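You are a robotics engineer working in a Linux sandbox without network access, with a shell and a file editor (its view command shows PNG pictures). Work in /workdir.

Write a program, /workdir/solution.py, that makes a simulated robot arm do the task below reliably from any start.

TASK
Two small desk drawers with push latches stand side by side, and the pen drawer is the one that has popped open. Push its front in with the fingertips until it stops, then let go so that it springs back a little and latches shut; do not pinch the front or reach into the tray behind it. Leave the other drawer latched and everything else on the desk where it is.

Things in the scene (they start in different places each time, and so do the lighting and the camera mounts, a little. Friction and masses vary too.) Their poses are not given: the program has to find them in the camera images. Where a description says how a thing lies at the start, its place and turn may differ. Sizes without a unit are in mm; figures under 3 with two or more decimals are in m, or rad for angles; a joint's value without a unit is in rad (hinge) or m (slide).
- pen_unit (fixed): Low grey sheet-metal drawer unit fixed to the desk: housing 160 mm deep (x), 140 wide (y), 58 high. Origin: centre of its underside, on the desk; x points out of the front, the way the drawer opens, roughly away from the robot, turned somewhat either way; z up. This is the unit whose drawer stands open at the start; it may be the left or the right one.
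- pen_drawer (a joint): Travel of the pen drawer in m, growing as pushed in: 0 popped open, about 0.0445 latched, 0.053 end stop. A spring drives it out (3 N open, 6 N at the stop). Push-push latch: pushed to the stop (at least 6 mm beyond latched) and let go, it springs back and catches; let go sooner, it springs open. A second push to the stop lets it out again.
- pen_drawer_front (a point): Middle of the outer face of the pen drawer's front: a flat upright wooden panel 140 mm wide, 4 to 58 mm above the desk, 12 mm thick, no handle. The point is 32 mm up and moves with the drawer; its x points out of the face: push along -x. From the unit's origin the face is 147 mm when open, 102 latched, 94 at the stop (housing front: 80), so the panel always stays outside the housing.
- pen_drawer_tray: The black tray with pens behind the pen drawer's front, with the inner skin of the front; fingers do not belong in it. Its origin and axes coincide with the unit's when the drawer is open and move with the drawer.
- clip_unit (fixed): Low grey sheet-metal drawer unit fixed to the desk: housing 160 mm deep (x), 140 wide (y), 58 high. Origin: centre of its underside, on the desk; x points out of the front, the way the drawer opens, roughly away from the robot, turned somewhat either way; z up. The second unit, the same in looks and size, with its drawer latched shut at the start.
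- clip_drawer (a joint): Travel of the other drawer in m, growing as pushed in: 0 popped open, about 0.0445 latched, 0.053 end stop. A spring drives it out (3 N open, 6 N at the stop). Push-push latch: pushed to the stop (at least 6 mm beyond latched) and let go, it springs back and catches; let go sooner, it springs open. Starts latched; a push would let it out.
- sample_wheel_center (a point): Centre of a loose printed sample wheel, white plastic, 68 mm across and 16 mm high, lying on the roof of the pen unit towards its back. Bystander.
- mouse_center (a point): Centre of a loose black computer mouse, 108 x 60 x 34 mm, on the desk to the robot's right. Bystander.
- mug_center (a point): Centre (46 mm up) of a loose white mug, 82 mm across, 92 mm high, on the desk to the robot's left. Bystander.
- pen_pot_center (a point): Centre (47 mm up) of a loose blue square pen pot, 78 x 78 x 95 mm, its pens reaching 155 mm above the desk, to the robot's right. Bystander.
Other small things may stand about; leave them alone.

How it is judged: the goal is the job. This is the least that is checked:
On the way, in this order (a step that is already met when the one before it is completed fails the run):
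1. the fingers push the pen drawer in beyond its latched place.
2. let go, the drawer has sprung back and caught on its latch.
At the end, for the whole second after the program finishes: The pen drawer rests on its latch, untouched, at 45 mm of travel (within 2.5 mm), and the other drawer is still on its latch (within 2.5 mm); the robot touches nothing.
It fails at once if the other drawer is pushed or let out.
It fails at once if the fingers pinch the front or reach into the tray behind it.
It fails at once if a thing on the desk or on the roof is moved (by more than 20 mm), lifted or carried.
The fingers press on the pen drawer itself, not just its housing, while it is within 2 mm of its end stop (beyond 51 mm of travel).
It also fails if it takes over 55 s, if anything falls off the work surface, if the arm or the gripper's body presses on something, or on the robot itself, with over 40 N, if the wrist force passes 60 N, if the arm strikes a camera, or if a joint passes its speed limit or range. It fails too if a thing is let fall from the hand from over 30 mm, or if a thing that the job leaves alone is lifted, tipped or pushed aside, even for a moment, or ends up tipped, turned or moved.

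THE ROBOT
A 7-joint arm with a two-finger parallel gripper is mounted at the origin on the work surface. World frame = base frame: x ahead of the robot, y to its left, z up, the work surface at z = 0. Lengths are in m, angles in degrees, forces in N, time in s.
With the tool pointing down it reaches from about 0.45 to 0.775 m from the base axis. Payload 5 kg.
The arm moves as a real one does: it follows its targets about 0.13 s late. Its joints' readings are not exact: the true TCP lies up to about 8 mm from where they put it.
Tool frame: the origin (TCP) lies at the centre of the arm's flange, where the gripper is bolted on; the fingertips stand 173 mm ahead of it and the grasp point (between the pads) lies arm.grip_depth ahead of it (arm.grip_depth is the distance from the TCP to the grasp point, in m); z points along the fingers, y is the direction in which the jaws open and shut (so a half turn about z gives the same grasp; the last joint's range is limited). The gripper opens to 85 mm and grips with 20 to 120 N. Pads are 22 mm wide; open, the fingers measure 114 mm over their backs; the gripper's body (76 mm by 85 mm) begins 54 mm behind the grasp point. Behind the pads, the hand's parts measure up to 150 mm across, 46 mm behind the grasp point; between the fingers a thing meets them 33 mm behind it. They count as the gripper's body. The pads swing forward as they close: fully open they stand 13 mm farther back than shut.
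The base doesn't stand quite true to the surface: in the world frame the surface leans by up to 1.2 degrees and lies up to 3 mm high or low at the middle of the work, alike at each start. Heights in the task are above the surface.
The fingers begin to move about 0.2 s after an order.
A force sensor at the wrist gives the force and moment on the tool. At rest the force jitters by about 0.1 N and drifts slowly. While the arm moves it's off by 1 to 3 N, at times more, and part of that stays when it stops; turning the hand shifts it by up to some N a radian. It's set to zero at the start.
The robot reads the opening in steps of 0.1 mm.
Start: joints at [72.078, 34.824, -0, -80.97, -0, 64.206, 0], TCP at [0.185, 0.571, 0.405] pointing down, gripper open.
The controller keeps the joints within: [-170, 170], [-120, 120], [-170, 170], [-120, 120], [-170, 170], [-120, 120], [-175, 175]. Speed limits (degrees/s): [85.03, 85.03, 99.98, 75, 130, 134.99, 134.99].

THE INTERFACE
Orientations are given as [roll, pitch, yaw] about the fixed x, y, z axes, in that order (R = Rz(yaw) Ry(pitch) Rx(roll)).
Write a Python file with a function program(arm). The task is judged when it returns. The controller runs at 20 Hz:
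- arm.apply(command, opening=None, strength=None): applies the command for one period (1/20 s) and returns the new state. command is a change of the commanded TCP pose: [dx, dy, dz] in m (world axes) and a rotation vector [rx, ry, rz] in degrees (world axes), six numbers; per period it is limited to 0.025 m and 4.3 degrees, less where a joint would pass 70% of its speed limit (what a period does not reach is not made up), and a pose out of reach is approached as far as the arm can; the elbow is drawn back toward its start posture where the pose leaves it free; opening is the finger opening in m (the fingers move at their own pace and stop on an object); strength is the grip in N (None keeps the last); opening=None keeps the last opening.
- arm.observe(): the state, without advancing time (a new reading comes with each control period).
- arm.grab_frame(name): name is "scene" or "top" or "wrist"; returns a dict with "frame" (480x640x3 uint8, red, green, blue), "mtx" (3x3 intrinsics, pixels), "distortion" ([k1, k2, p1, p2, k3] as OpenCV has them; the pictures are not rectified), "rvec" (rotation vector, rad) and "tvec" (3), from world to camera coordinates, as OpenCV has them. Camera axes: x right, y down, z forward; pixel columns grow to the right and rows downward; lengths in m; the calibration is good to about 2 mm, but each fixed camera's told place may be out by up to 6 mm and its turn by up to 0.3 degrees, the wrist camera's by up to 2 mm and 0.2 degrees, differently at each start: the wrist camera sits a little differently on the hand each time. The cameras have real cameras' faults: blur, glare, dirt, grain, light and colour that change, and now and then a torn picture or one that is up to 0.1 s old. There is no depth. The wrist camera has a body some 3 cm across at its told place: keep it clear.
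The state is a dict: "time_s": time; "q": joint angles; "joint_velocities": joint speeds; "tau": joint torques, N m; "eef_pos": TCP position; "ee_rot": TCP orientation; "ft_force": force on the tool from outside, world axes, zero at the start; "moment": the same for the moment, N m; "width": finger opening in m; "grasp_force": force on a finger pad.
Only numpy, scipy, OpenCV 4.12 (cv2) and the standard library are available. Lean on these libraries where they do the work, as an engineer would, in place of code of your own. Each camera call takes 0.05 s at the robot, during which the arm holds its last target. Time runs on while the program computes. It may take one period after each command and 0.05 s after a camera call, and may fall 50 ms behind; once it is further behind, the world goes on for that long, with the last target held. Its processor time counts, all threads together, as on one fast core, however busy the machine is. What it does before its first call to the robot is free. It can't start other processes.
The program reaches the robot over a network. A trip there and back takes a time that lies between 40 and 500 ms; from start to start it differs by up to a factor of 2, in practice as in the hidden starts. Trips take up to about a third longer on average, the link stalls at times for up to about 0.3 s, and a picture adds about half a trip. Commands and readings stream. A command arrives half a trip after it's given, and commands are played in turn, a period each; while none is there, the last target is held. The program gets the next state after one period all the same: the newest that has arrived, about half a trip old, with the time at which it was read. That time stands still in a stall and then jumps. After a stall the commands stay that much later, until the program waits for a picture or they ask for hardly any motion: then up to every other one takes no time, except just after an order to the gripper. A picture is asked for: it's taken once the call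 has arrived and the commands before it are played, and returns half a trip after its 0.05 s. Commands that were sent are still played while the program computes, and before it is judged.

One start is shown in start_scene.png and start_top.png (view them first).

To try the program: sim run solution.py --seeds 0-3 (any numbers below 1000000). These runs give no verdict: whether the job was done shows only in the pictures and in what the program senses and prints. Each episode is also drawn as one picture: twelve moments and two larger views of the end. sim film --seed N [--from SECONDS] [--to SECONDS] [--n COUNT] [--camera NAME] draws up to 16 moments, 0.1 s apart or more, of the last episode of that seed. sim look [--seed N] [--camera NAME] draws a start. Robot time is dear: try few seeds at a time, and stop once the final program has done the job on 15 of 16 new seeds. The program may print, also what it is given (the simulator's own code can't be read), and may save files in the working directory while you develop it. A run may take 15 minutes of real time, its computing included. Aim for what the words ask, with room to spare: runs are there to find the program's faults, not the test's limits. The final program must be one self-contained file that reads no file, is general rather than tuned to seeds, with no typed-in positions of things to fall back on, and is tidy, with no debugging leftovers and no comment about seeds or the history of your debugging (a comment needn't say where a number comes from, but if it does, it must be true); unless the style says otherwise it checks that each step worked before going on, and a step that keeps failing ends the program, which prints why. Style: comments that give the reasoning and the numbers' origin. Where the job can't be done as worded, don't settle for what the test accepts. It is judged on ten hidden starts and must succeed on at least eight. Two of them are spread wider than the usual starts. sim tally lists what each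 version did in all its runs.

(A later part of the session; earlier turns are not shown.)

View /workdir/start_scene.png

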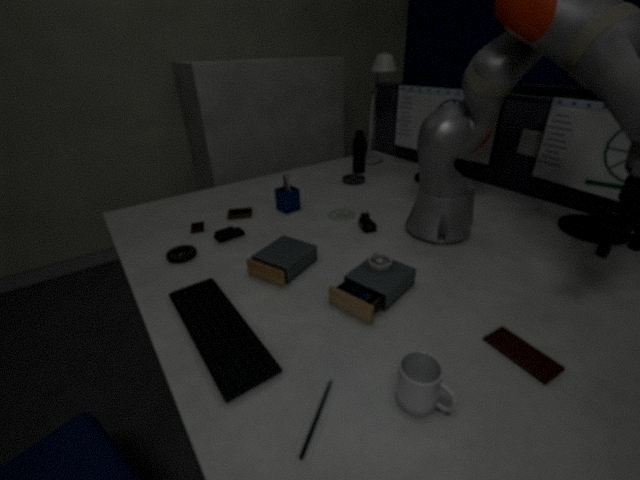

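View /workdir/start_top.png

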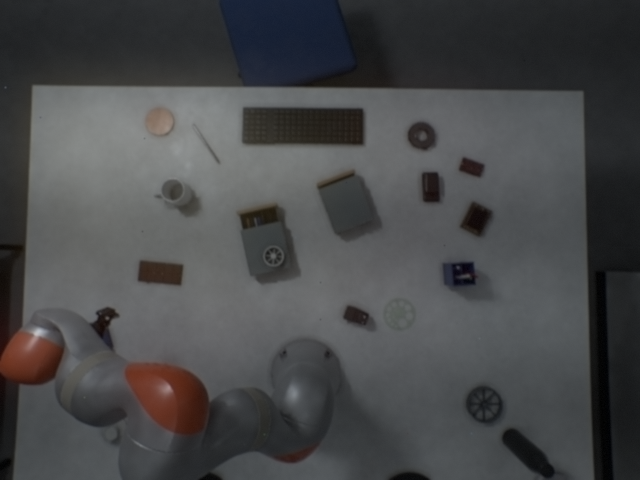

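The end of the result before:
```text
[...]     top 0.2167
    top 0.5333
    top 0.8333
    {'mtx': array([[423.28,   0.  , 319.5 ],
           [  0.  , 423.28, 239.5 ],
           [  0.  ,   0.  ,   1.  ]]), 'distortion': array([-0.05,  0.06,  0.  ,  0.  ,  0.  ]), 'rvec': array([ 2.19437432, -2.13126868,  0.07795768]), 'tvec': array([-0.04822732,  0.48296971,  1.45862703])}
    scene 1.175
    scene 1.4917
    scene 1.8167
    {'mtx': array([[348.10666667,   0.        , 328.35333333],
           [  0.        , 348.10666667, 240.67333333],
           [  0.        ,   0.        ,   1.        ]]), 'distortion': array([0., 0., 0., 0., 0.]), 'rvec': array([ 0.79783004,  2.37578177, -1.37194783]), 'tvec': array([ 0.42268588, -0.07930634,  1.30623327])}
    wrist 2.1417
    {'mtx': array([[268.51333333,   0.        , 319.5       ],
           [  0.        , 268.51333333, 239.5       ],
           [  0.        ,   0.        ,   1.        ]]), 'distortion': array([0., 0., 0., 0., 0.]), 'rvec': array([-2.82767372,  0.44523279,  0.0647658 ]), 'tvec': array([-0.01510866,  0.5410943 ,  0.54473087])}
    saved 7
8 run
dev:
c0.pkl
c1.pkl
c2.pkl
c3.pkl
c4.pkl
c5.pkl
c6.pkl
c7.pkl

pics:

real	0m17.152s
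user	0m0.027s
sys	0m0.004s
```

```bash
cd /workdir; cat > dev/v.py <<'E'
import numpy as np,cv2,pickle
def ortho(fs,z,res=0.0015):
    f=fs[0]; im=np.mean([g['frame'] for g in fs],0).astype(np.float32)
    xs=np.arange(0.9,0.2,-res); ys=np.arange(0.4,-0.4,-res)
    X,Y=np.meshgrid(xs,ys,indexing='ij')
    P=np.stack([X,Y,0*X+z],-1).reshape(-1,3)
    uv=cv2.projectPoints(P,f['rvec'],f['tvec'],f['mtx'],f['distortion'])[0].reshape(*X.shape,2).astype(np.float32)
    o=cv2.remap(im,uv,None,cv2.INTER_CUBIC)
    return np.clip(o*170/np.median(o),0,255).astype(np.uint8)[...,::-1]
T=[];S=[]
for i in range(8):
    d=pickle.load(open(f'dev/c{i}.pkl','rb'))
    T.append(ortho(d['top'],0.058)); 
    s=np.mean([g['frame'] for g in d['scene']],0)[180:380,200:470]; S.append(cv2.resize(np.clip(s*150/np.median(s),0,255).astype(np.uint8)[...,::-1],None,fx=2,fy=2))
cv2.imwrite('dev/t.png',np.vstack([np.hstack(T[:4]),np.hstack(T[4:])]))
cv2.imwrite('dev/s.png',np.vstack([np.hstack(S[:4]),np.hstack(S[4:])]))
cv2.imwrite('dev/w.png',d['wrist'][0]['frame'][...,::-1])
from scipy.spatial.transform import Rotation as R
f=d['wrist'][0];Rc=cv2.Rodrigues(f['rvec'])[0];C=-Rc.T@f['tvec'];Rt=R.from_euler('xyz',d['s']['ee_rot'],degrees=True).as_matrix()
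print(Rt.T@(C-d['s']['eef_pos']),Rt.T@Rc.T)
for n in['top','scene']:
    f=d[n][0];Rc=cv2.Rodrigues(f['rvec'])[0];print(-Rc.T@f['tvec'])
E
python3 dev/v.py
```

View /workdir/dev/t.png

View /workdir/dev/s.png

View /workdir/dev/w.png

```text
[0.07132036 0.01531376 0.032067  ] [[ 3.01412059e-04 -9.60514031e-01 -2.78231388e-01]
 [ 9.99999366e-01  5.91456407e-04 -9.58519852e-04]
 [ 1.08523350e-03 -2.78230923e-01  9.60513600e-01]]
[ 0.34610118 -0.06819255  1.49624269]
[1.01460766 0.70183325 0.60761796]
```

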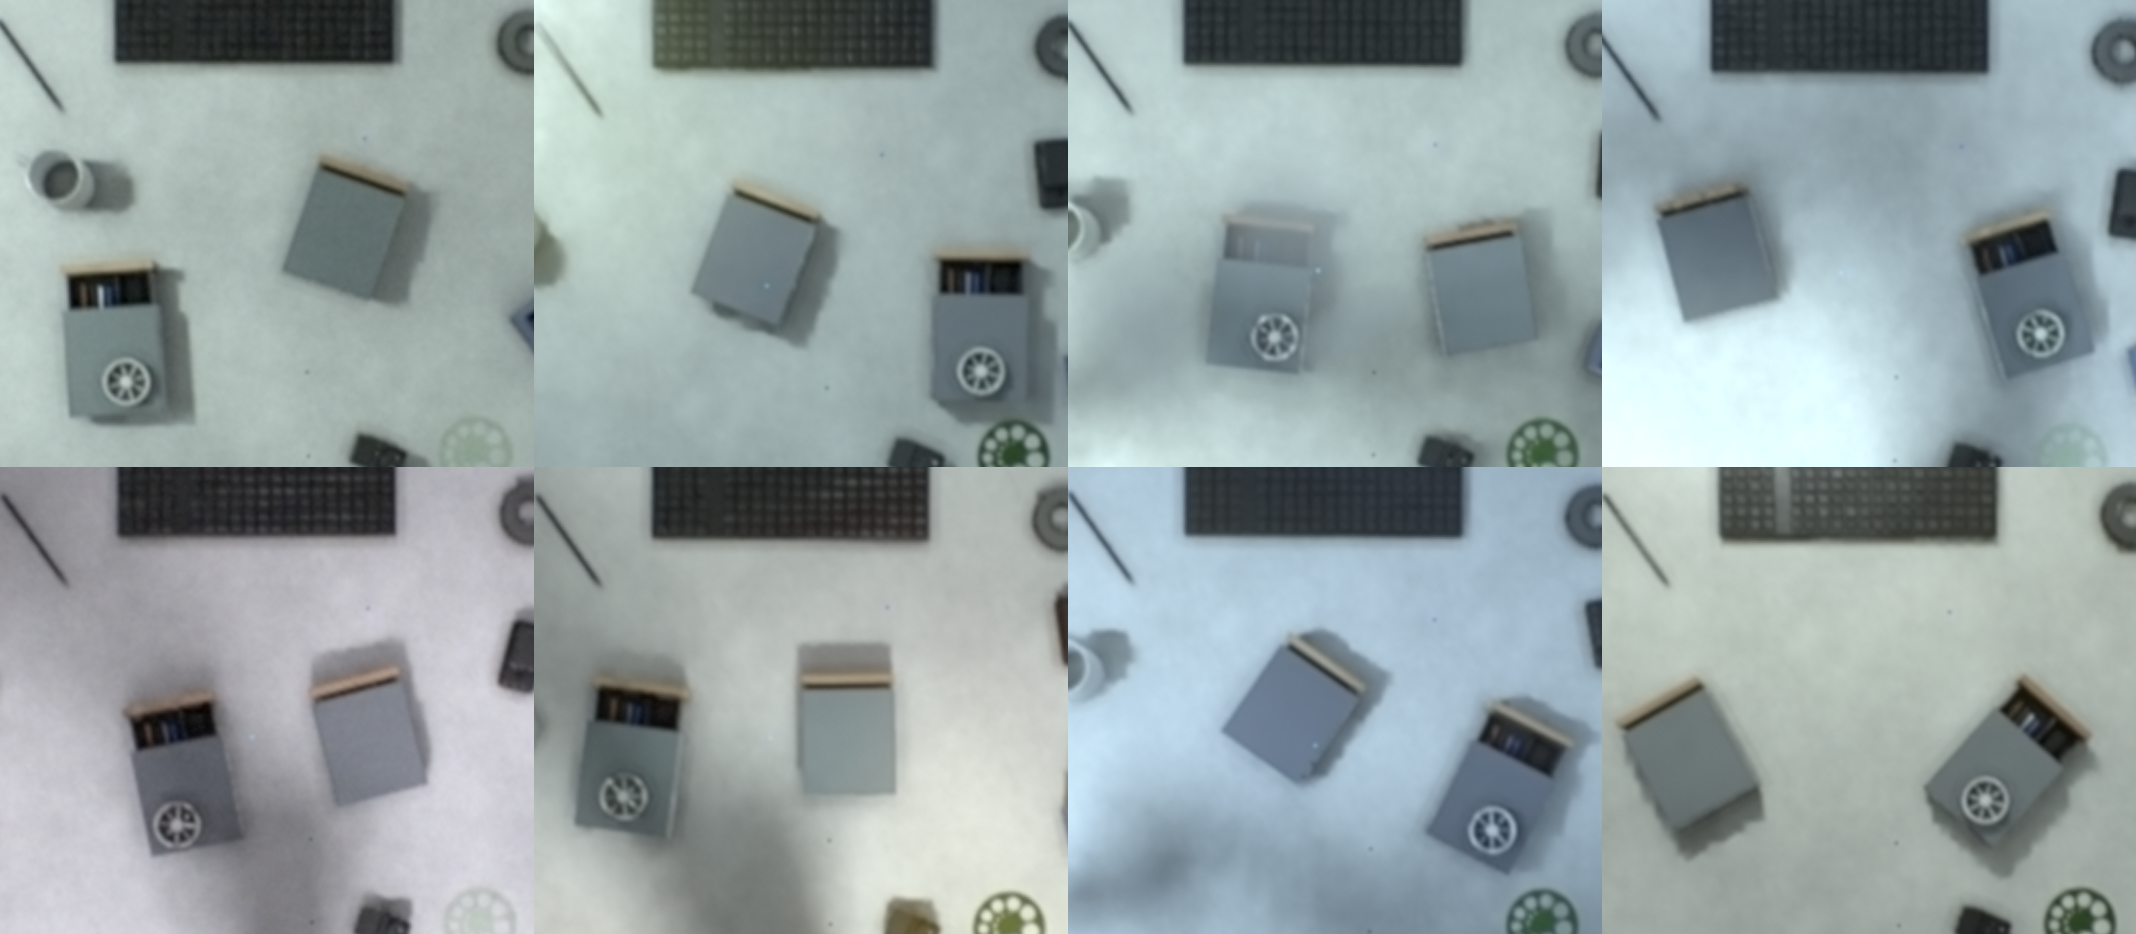

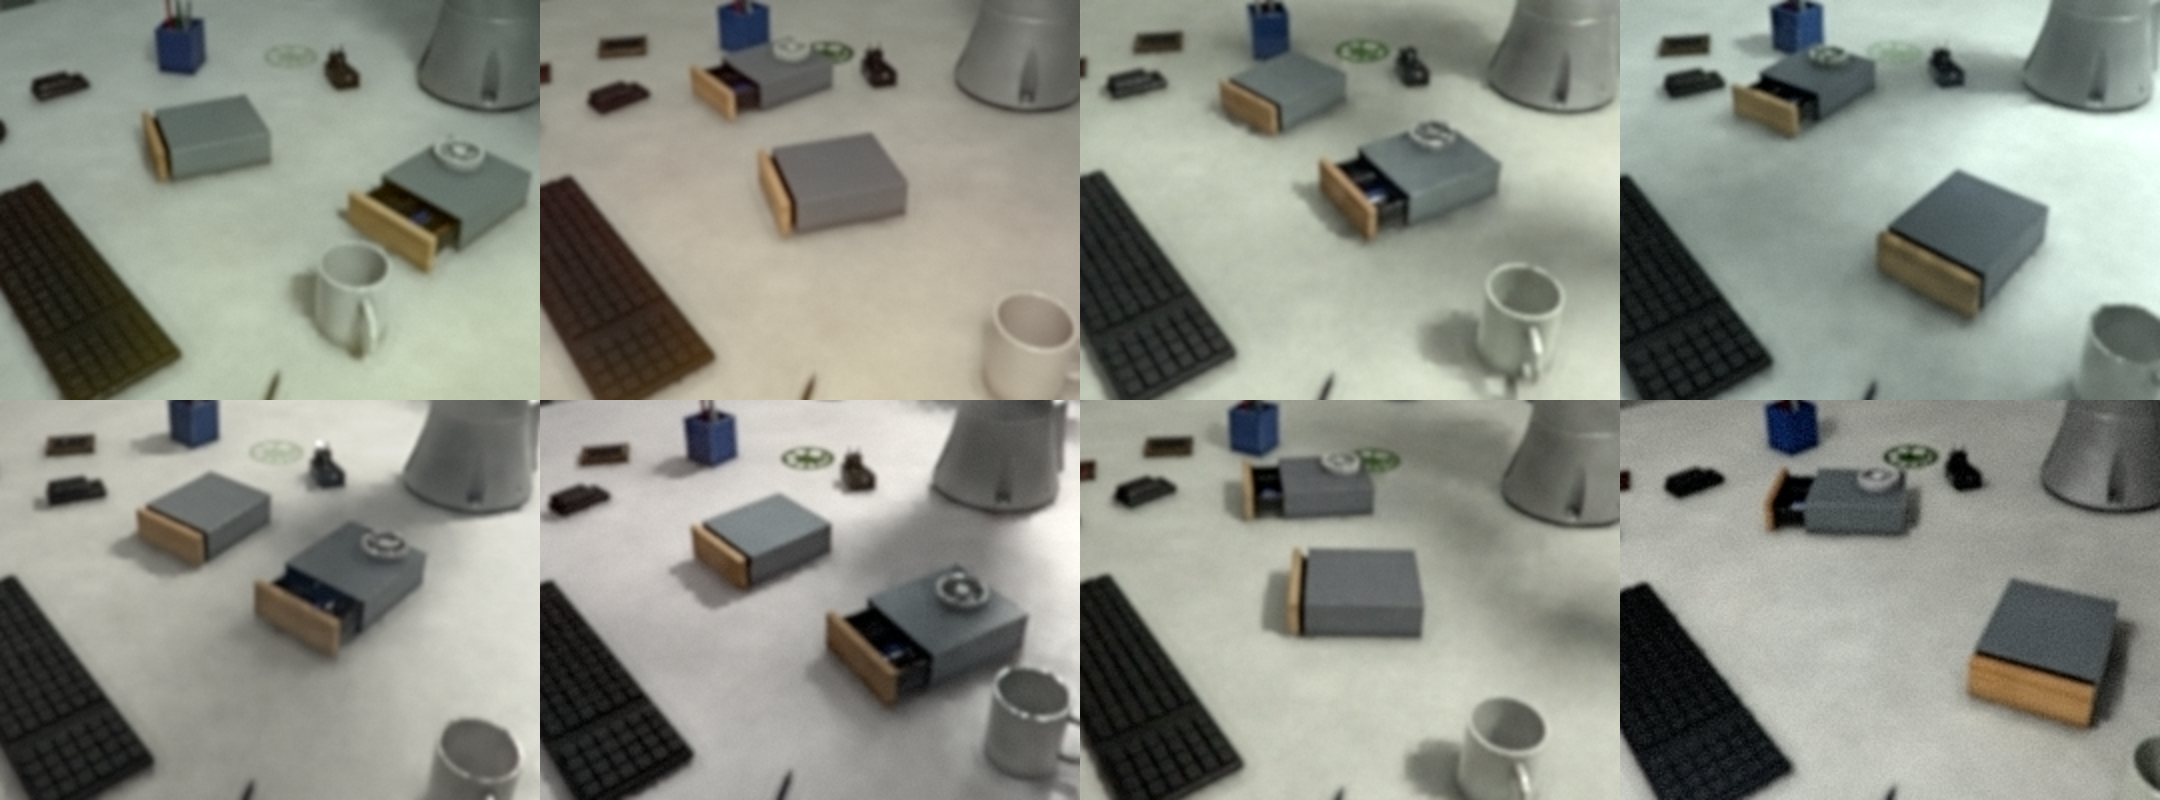

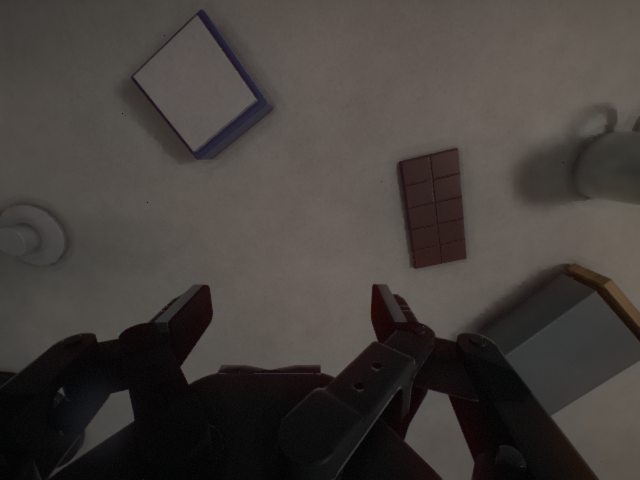

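```bash
cd /workdir; time (for s in $(seq 100 139); do sim look --seed $s --camera top; done | tail -2); ls pics | head -3; python3 -c "
import cv2,glob;print(cv2.imread(sorted(glob.glob('pics/*top*'))[0]).shape)"; sim tally
```

```text
picture: /workdir/pics/look_39.png
picture: /workdir/pics/look_40.png
look_1.png
look_10.png
look_11.png
version 1, cap0.py: 8 runs, on seeds 0-7; peak wrist force 0 N, highest fall 0 mm, largest shift of a thing to be left alone 0 mm
The program as it stands hasn't run.

real	1m25.651s
user	0m0.929s
sys	0m0.231s
Traceback (most recent call last):
  File "<string>", line 2, in <module>
    import cv2,glob;print(cv2.imread(sorted(glob.glob('pics/*top*'))[0]).shape)
                                     ~~~~~~~~~~~~~~~~~~~~~~~~~~~~~~~^^^
IndexError: list index out of range
```

```bash
cd /workdir; cat > dev/coarse.py <<'E'
import cv2
import numpy as np
from scipy.spatial.transform import Rotation
HALF_DEPTH,HALF_WIDTH,ROOF_Z=0.080,0.070,0.058
PANEL=0.012
FACE_OPEN,FACE_LATCHED,FACE_STOP=0.147,0.1025,0.094
def project(shot, pts):
    pts=np.asarray(pts,float)
    c = pts @ cv2.Rodrigues(shot["rvec"])[0].T + shot["tvec"]
    xy = c[..., :2] / c[..., 2:]
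    r2 = (xy ** 2).sum(-1, keepdims=True)
    k1, k2, _, _, k3 = shot["distortion"]
    xy = xy * (1 + r2 * (k1 + r2 * (k2 + r2 * k3)))
    return (xy @ shot["mtx"][:2, :2].T + shot["mtx"][:2, 2]).astype(np.float32)
CELL=0.003
def template(face):
    x,y=np.meshgrid(np.arange(-33,56)*CELL,np.arange(-29,30)*CELL,indexing='ij')
    def band(a,b):
        s=lambda v:np.clip(v/(2*CELL)+.5,0,1)
        return (s(x-a)-s(x-b))*s(HALF_WIDTH-abs(y))
    wood=band(face-PANEL,face)
    grey=1-0.4*band(-HALF_DEPTH,HALF_DEPTH)-0.7*band(HALF_DEPTH,face-PANEL)-0.1*wood
    return grey.astype(np.float32),wood.astype(np.float32)
def find_units(shot):
    n=200
    centre=np.array([0.5,0.0])
    g=np.arange(-n,n+1)*CELL
    X,Y=np.meshgrid(g+centre[0],g+centre[1],indexing='ij')
    im=cv2.remap(shot['frame'].astype(np.float32),project(shot,np.stack([X,Y,0*X+ROOF_Z],-1)),None,cv2.INTER_LINEAR,borderMode=cv2.BORDER_REPLICATE)
    im/=np.median(im[::4,::4],axis=(0,1))
    grey=im.mean(-1); wood=im[...,0]-im[...,2]
    out=[]
    T={f:template(f) for f in (FACE_OPEN,FACE_LATCHED)}
    for yaw in np.radians(np.arange(-75,76,3)):
        c,s=np.cos(yaw),np.sin(yaw)
        M=cv2.getRotationMatrix2D((n,n),-np.degrees(yaw),1)
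        G,W=[cv2.warpAffine(a,M,a.shape,borderMode=cv2.BORDER_REFLECT) for a in (grey,wood)]
        for f,(tg,tw) in T.items():
            a=cv2.matchTemplate(G,tg,cv2.TM_CCOEFF_NORMED);b=cv2.matchTemplate(W,tw,cv2.TM_CCOEFF_NORMED)
            sc=np.sqrt(np.maximum(a,0)*np.maximum(b,0))
            for k in range(2):
                _,v,_,(j,i)=cv2.minMaxLoc(sc)
                u=np.array([i+33-n,j+29-n])*CELL
                out.append((v,f,centre[0]+c*u[0]-s*u[1],centre[1]+s*u[0]+c*u[1],yaw,a[i,j],b[i,j]))
                cv2.circle(sc,(j,i),30,0,-1)
    out.sort(reverse=True)
    return out
E
cat > dev/tc.py <<'E'
from coarse import *
import pickle,time
shots=[]
for i in range(8):
    d=pickle.load(open(f'c{i}.pkl','rb')); shots.append(d['top'][0])
for i in range(1,41): shots.append(dict(shots[2],frame=cv2.imread(f'../pics/look_{i}.png')[...,::-1]))
V=[]
for k,s in enumerate(shots):
    t=time.process_time();o=find_units(s);t=time.process_time()-t
    keep=[]
    for c in o:
        if all(np.hypot(c[2]-q[2],c[3]-q[3])>0.12 for q in keep): keep.append(c)
    alt=[max([c[0] for c in o if c[1]!=q[1] and np.hypot(c[2]-q[2],c[3]-q[3])<0.1]+[0]) for q in keep[:2]]
    print(k,s['frame'].shape[0],'%.1f'%t,' | '.join('%.2f %s %.2f %.2f %3.0f (%.2f %.2f)'%(c[0],'O' if c[1]>.12 else 'L',c[2],c[3],np.degrees(c[4]),c[5],c[6]) for c in keep[:3]),np.round(alt,2))
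    im=np.clip(s['frame'][...,::-1]*(170/np.median(s['frame'][120:320,140:480])),0,255).astype(np.uint8).copy()
    for c in keep[:2]:
        R=Rotation.from_euler('z',c[4]).as_matrix()
        P=np.array([[-.08,-.07,0],[-.08,.07,0],[c[1],.07,0],[c[1],-.07,0]])@R.T+[c[2],c[3],ROOF_Z]
        cv2.polylines(im,[project(s,P).round().astype(np.int32)],True,(0,0,255) if c[1]>.12 else (0,255,0))
    V.append(im[110:330,140:490])
cv2.imwrite('t.png',np.vstack([np.hstack(V[i:i+6]) for i in range(0,48,6)]))
E
cd dev; python3 tc.py
```

View /workdir/dev/t.png

```text
0 480 0.5 0.74 L 0.55 -0.11 -18 (0.80 0.69) | 0.66 O 0.36 0.23   3 (0.66 0.66) | 0.47 L 0.03 -0.03 -45 (0.63 0.35) [0.62 0.64]
1 480 0.5 0.69 O 0.38 -0.27   0 (0.71 0.67) | 0.65 L 0.51 0.07 -21 (0.62 0.67) | 0.39 L 0.49 0.40  39 (0.51 0.29) [0.67 0.6 ]
2 480 0.5 0.68 L 0.45 -0.21   9 (0.70 0.67) | 0.57 O 0.42 0.12  -6 (0.62 0.52) | 0.50 L 0.04 -0.02  -9 (0.60 0.42) [0.59 0.55]
3 480 0.5 0.76 O 0.43 -0.25  18 (0.84 0.70) | 0.73 L 0.51 0.22  15 (0.75 0.70) | 0.40 L 0.04 -0.03  51 (0.58 0.28) [0.71 0.57]
4 480 0.6 0.75 O 0.41 0.12  12 (0.86 0.66) | 0.71 L 0.49 -0.16  15 (0.69 0.72) | 0.41 L 0.60 -0.44  72 (0.50 0.34) [0.7  0.56]
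5 480 0.5 0.73 O 0.43 0.26  -9 (0.85 0.62) | 0.61 L 0.49 -0.07   0 (0.57 0.64) | 0.49 L 0.06 0.02 -63 (0.64 0.37) [0.67 0.54]
6 480 0.5 0.75 O 0.39 -0.24 -27 (0.83 0.69) | 0.70 L 0.52 0.06 -33 (0.70 0.70) | 0.46 O -0.07 -0.07  57 (0.58 0.37) [0.69 0.57]
7 480 0.5 0.67 O 0.42 0.25  27 (0.68 0.65) | 0.67 O 0.43 -0.19 -42 (0.71 0.62) | 0.43 L 0.50 0.55 -51 (0.51 0.36) [0.66 0.66]
8 480 0.5 0.69 O 0.52 0.09 -42 (0.83 0.57) | 0.64 L 0.54 -0.25  24 (0.72 0.56) | 0.45 L 0.15 -0.18  39 (0.57 0.36) [0.63 0.53]
9 480 0.6 0.61 O 0.43 -0.21  -9 (0.69 0.55) | 0.61 L 0.46 0.16  15 (0.62 0.59) | 0.37 L 0.07 -0.03 -27 (0.61 0.23) [0.55 0.49]
10 480 0.5 0.71 O 0.44 0.23 -21 (0.76 0.67) | 0.71 L 0.48 -0.05  36 (0.73 0.70) | 0.41 L 0.05 0.01  33 (0.54 0.30) [0.69 0.6 ]
11 480 0.5 0.64 O 0.54 -0.22   0 (0.63 0.64) | 0.56 L 0.45 0.17   0 (0.48 0.64) | 0.47 L 0.07 -0.02  51 (0.62 0.36) [0.57 0.47]
12 480 0.5 0.77 L 0.46 -0.05 -12 (0.79 0.74) | 0.71 O 0.45 0.23 -15 (0.82 0.61) | 0.49 L 0.04 0.02   9 (0.65 0.37) [0.63 0.67]
13 480 0.5 0.74 O 0.37 -0.18  12 (0.78 0.70) | 0.70 L 0.52 0.20   9 (0.76 0.64) | 0.44 O 0.51 0.56 -57 (0.49 0.39) [0.74 0.69]
14 480 0.5 0.64 O 0.47 -0.09  -3 (0.73 0.55) | 0.58 L 0.46 0.19  21 (0.67 0.50) | 0.38 L 0.04 -0.05 -39 (0.66 0.21) [0.58 0.52]
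15 480 0.5 0.71 O 0.40 0.20   3 (0.80 0.63) | 0.65 L 0.58 -0.20   9 (0.63 0.68) | 0.43 L 0.09 0.01 -54 (0.65 0.28) [0.67 0.55]
16 480 0.5 0.68 O 0.28 -0.27  -3 (0.80 0.58) | 0.63 L 0.60 0.10 -18 (0.73 0.54) | 0.52 O 0.54 -0.56  66 (0.63 0.44) [0.67 0.63]
17 480 0.6 0.66 L 0.42 0.20 -18 (0.69 0.63) | 0.63 O 0.40 -0.16 -21 (0.69 0.57) | 0.42 L 0.30 0.50   3 (0.44 0.39) [0.54 0.57]
18 480 0.5 0.76 L 0.45 0.12   0 (0.79 0.73) | 0.65 O 0.35 -0.25  -6 (0.77 0.54) | 0.45 L 0.50 0.48 -72 (0.56 0.36) [0.65 0.63]
19 480 0.6 0.67 O 0.48 0.06  12 (0.77 0.58) | 0.64 L 0.56 -0.26  30 (0.67 0.61) | 0.42 O 0.23 0.49  -3 (0.46 0.37) [0.61 0.52]
20 480 0.6 0.70 L 0.51 -0.21   9 (0.78 0.63) | 0.63 L 0.52 0.18 -30 (0.67 0.60) | 0.44 O 0.12 -0.19  12 (0.46 0.42) [0.7  0.61]
21 480 0.6 0.65 O 0.44 0.07  21 (0.69 0.62) | 0.64 L 0.50 -0.23  -9 (0.66 0.62) | 0.45 L 0.72 0.37 -57 (0.50 0.41) [0.59 0.55]
22 480 0.6 0.66 O 0.44 -0.26  -3 (0.73 0.59) | 0.66 L 0.47 0.18   3 (0.63 0.69) | 0.41 L -0.05 -0.09 -51 (0.61 0.28) [0.66 0.63]
23 480 0.6 0.66 O 0.40 -0.26  15 (0.75 0.58) | 0.59 L 0.44 0.16 -15 (0.62 0.56) | 0.43 O 0.25 0.48   0 (0.45 0.40) [0.65 0.52]
24 480 0.6 0.71 O 0.44 0.28  42 (0.77 0.65) | 0.70 L 0.59 -0.12  24 (0.78 0.63) | 0.43 L 0.06 -0.03   0 (0.58 0.32) [0.65 0.65]
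25 480 0.6 0.68 O 0.46 0.02  -9 (0.74 0.63) | 0.68 L 0.33 -0.27   3 (0.70 0.65) | 0.44 L -0.20 0.06  42 (0.49 0.40) [0.66 0.64]
26 480 0.6 0.69 O 0.43 -0.18 -12 (0.78 0.61) | 0.59 L 0.61 0.21  24 (0.73 0.48) | 0.44 L 0.06 -0.06  -6 (0.64 0.31) [0.62 0.53]
27 480 0.6 0.74 O 0.44 0.18  -6 (0.83 0.66) | 0.73 L 0.49 -0.19 -18 (0.78 0.70) | 0.52 L 0.05 -0.03 -39 (0.65 0.42) [0.69 0.6 ]
28 480 0.6 0.76 O 0.46 0.09  -9 (0.83 0.69) | 0.73 L 0.42 -0.26 -36 (0.75 0.72) | 0.39 L 0.03 -0.03 -51 (0.60 0.26) [0.7  0.62]
29 480 0.6 0.73 L 0.48 -0.19  -6 (0.81 0.66) | 0.67 O 0.55 0.11 -15 (0.71 0.64) | 0.45 O 0.51 0.49 -63 (0.55 0.36) [0.71 0.67]
30 480 0.6 0.64 L 0.47 -0.21 -30 (0.72 0.56) | 0.53 L 0.62 0.10 -15 (0.66 0.42) | 0.40 O 0.51 -0.53 -54 (0.56 0.28) [0.57 0.51]
31 480 0.6 0.62 O 0.51 -0.10 -15 (0.73 0.52) | 0.59 L 0.57 0.19 -18 (0.63 0.56) | 0.41 O 0.57 0.53 -75 (0.58 0.29) [0.6  0.59]
32 480 0.6 0.73 O 0.46 -0.08  36 (0.78 0.68) | 0.72 L 0.41 0.27  33 (0.73 0.70) | 0.44 L 0.04 -0.02   6 (0.61 0.31) [0.68 0.59]
33 480 0.6 0.68 L 0.51 -0.12  33 (0.71 0.64) | 0.65 O 0.57 0.12   0 (0.72 0.58) | 0.43 O 0.02 -0.04 -27 (0.55 0.33) [0.59 0.6 ]
34 480 0.5 0.76 O 0.46 -0.23   0 (0.81 0.71) | 0.65 O 0.46 0.29  42 (0.65 0.65) | 0.39 L 0.53 -0.63  54 (0.55 0.28) [0.75 0.62]
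35 480 0.6 0.76 L 0.37 -0.24   3 (0.80 0.72) | 0.71 L 0.51 0.23   9 (0.77 0.65) | 0.41 L 0.50 0.51 -72 (0.49 0.34) [0.69 0.7 ]
36 480 0.6 0.66 O 0.54 -0.08 -18 (0.67 0.65) | 0.61 L 0.58 0.26   6 (0.56 0.67) | 0.51 L 0.09 0.01 -36 (0.65 0.40) [0.58 0.51]
37 480 0.6 0.60 O 0.37 -0.25  24 (0.65 0.56) | 0.54 L 0.41 0.09 -24 (0.50 0.58) | 0.45 L 0.04 -0.04 -18 (0.63 0.32) [0.47 0.45]
38 480 0.6 0.65 O 0.40 -0.18   0 (0.73 0.57) | 0.62 L 0.37 0.19   6 (0.79 0.48) | 0.40 L 0.02 -0.02 -39 (0.66 0.25) [0.59 0.54]
39 480 0.6 0.69 O 0.52 0.08 -24 (0.74 0.65) | 0.62 L 0.48 -0.26   9 (0.58 0.65) | 0.41 L 0.08 -0.01 -36 (0.64 0.26) [0.62 0.54]
40 480 0.5 0.63 L 0.52 -0.10  24 (0.69 0.57) | 0.61 L 0.39 0.12  21 (0.69 0.53) | 0.50 L 0.54 -0.51  75 (0.46 0.55) [0.62 0.56]
41 480 0.6 0.75 L 0.50 -0.10   9 (0.81 0.69) | 0.70 O 0.43 0.18   3 (0.73 0.67) | 0.49 O 0.55 -0.57  66 (0.64 0.37) [0.64 0.64]
42 480 0.6 0.72 L 0.58 0.26   3 (0.78 0.67) | 0.65 O 0.51 -0.21 -12 (0.69 0.62) | 0.42 L 0.04 0.01  33 (0.62 0.29) [0.63 0.64]
43 480 0.6 0.73 L 0.50 -0.17  21 (0.83 0.65) | 0.70 O 0.40 0.16   6 (0.79 0.61) | 0.47 L 0.03 -0.03 -12 (0.65 0.34) [0.66 0.66]
44 480 0.6 0.74 O 0.44 0.10  12 (0.84 0.66) | 0.70 L 0.52 -0.13  -9 (0.68 0.72) | 0.39 L 0.26 -0.08 -72 (0.50 0.31) [0.7  0.61]
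45 480 0.6 0.68 L 0.58 -0.13 -18 (0.76 0.62) | 0.68 L 0.43 0.22   3 (0.77 0.60) | 0.42 O 0.14 -0.22  24 (0.50 0.34) [0.68 0.67]
46 480 0.6 0.72 L 0.58 -0.22 -30 (0.82 0.63) | 0.65 O 0.42 0.11  18 (0.72 0.59) | 0.45 L 0.04 -0.03 -54 (0.62 0.33) [0.61 0.63]
47 480 0.6 0.66 L 0.58 -0.31   0 (0.81 0.54) | 0.65 L 0.45 0.18 -39 (0.72 0.60) | 0.35 O 1.09 0.12  69 (0.40 0.31) [0.66 0.65]
```

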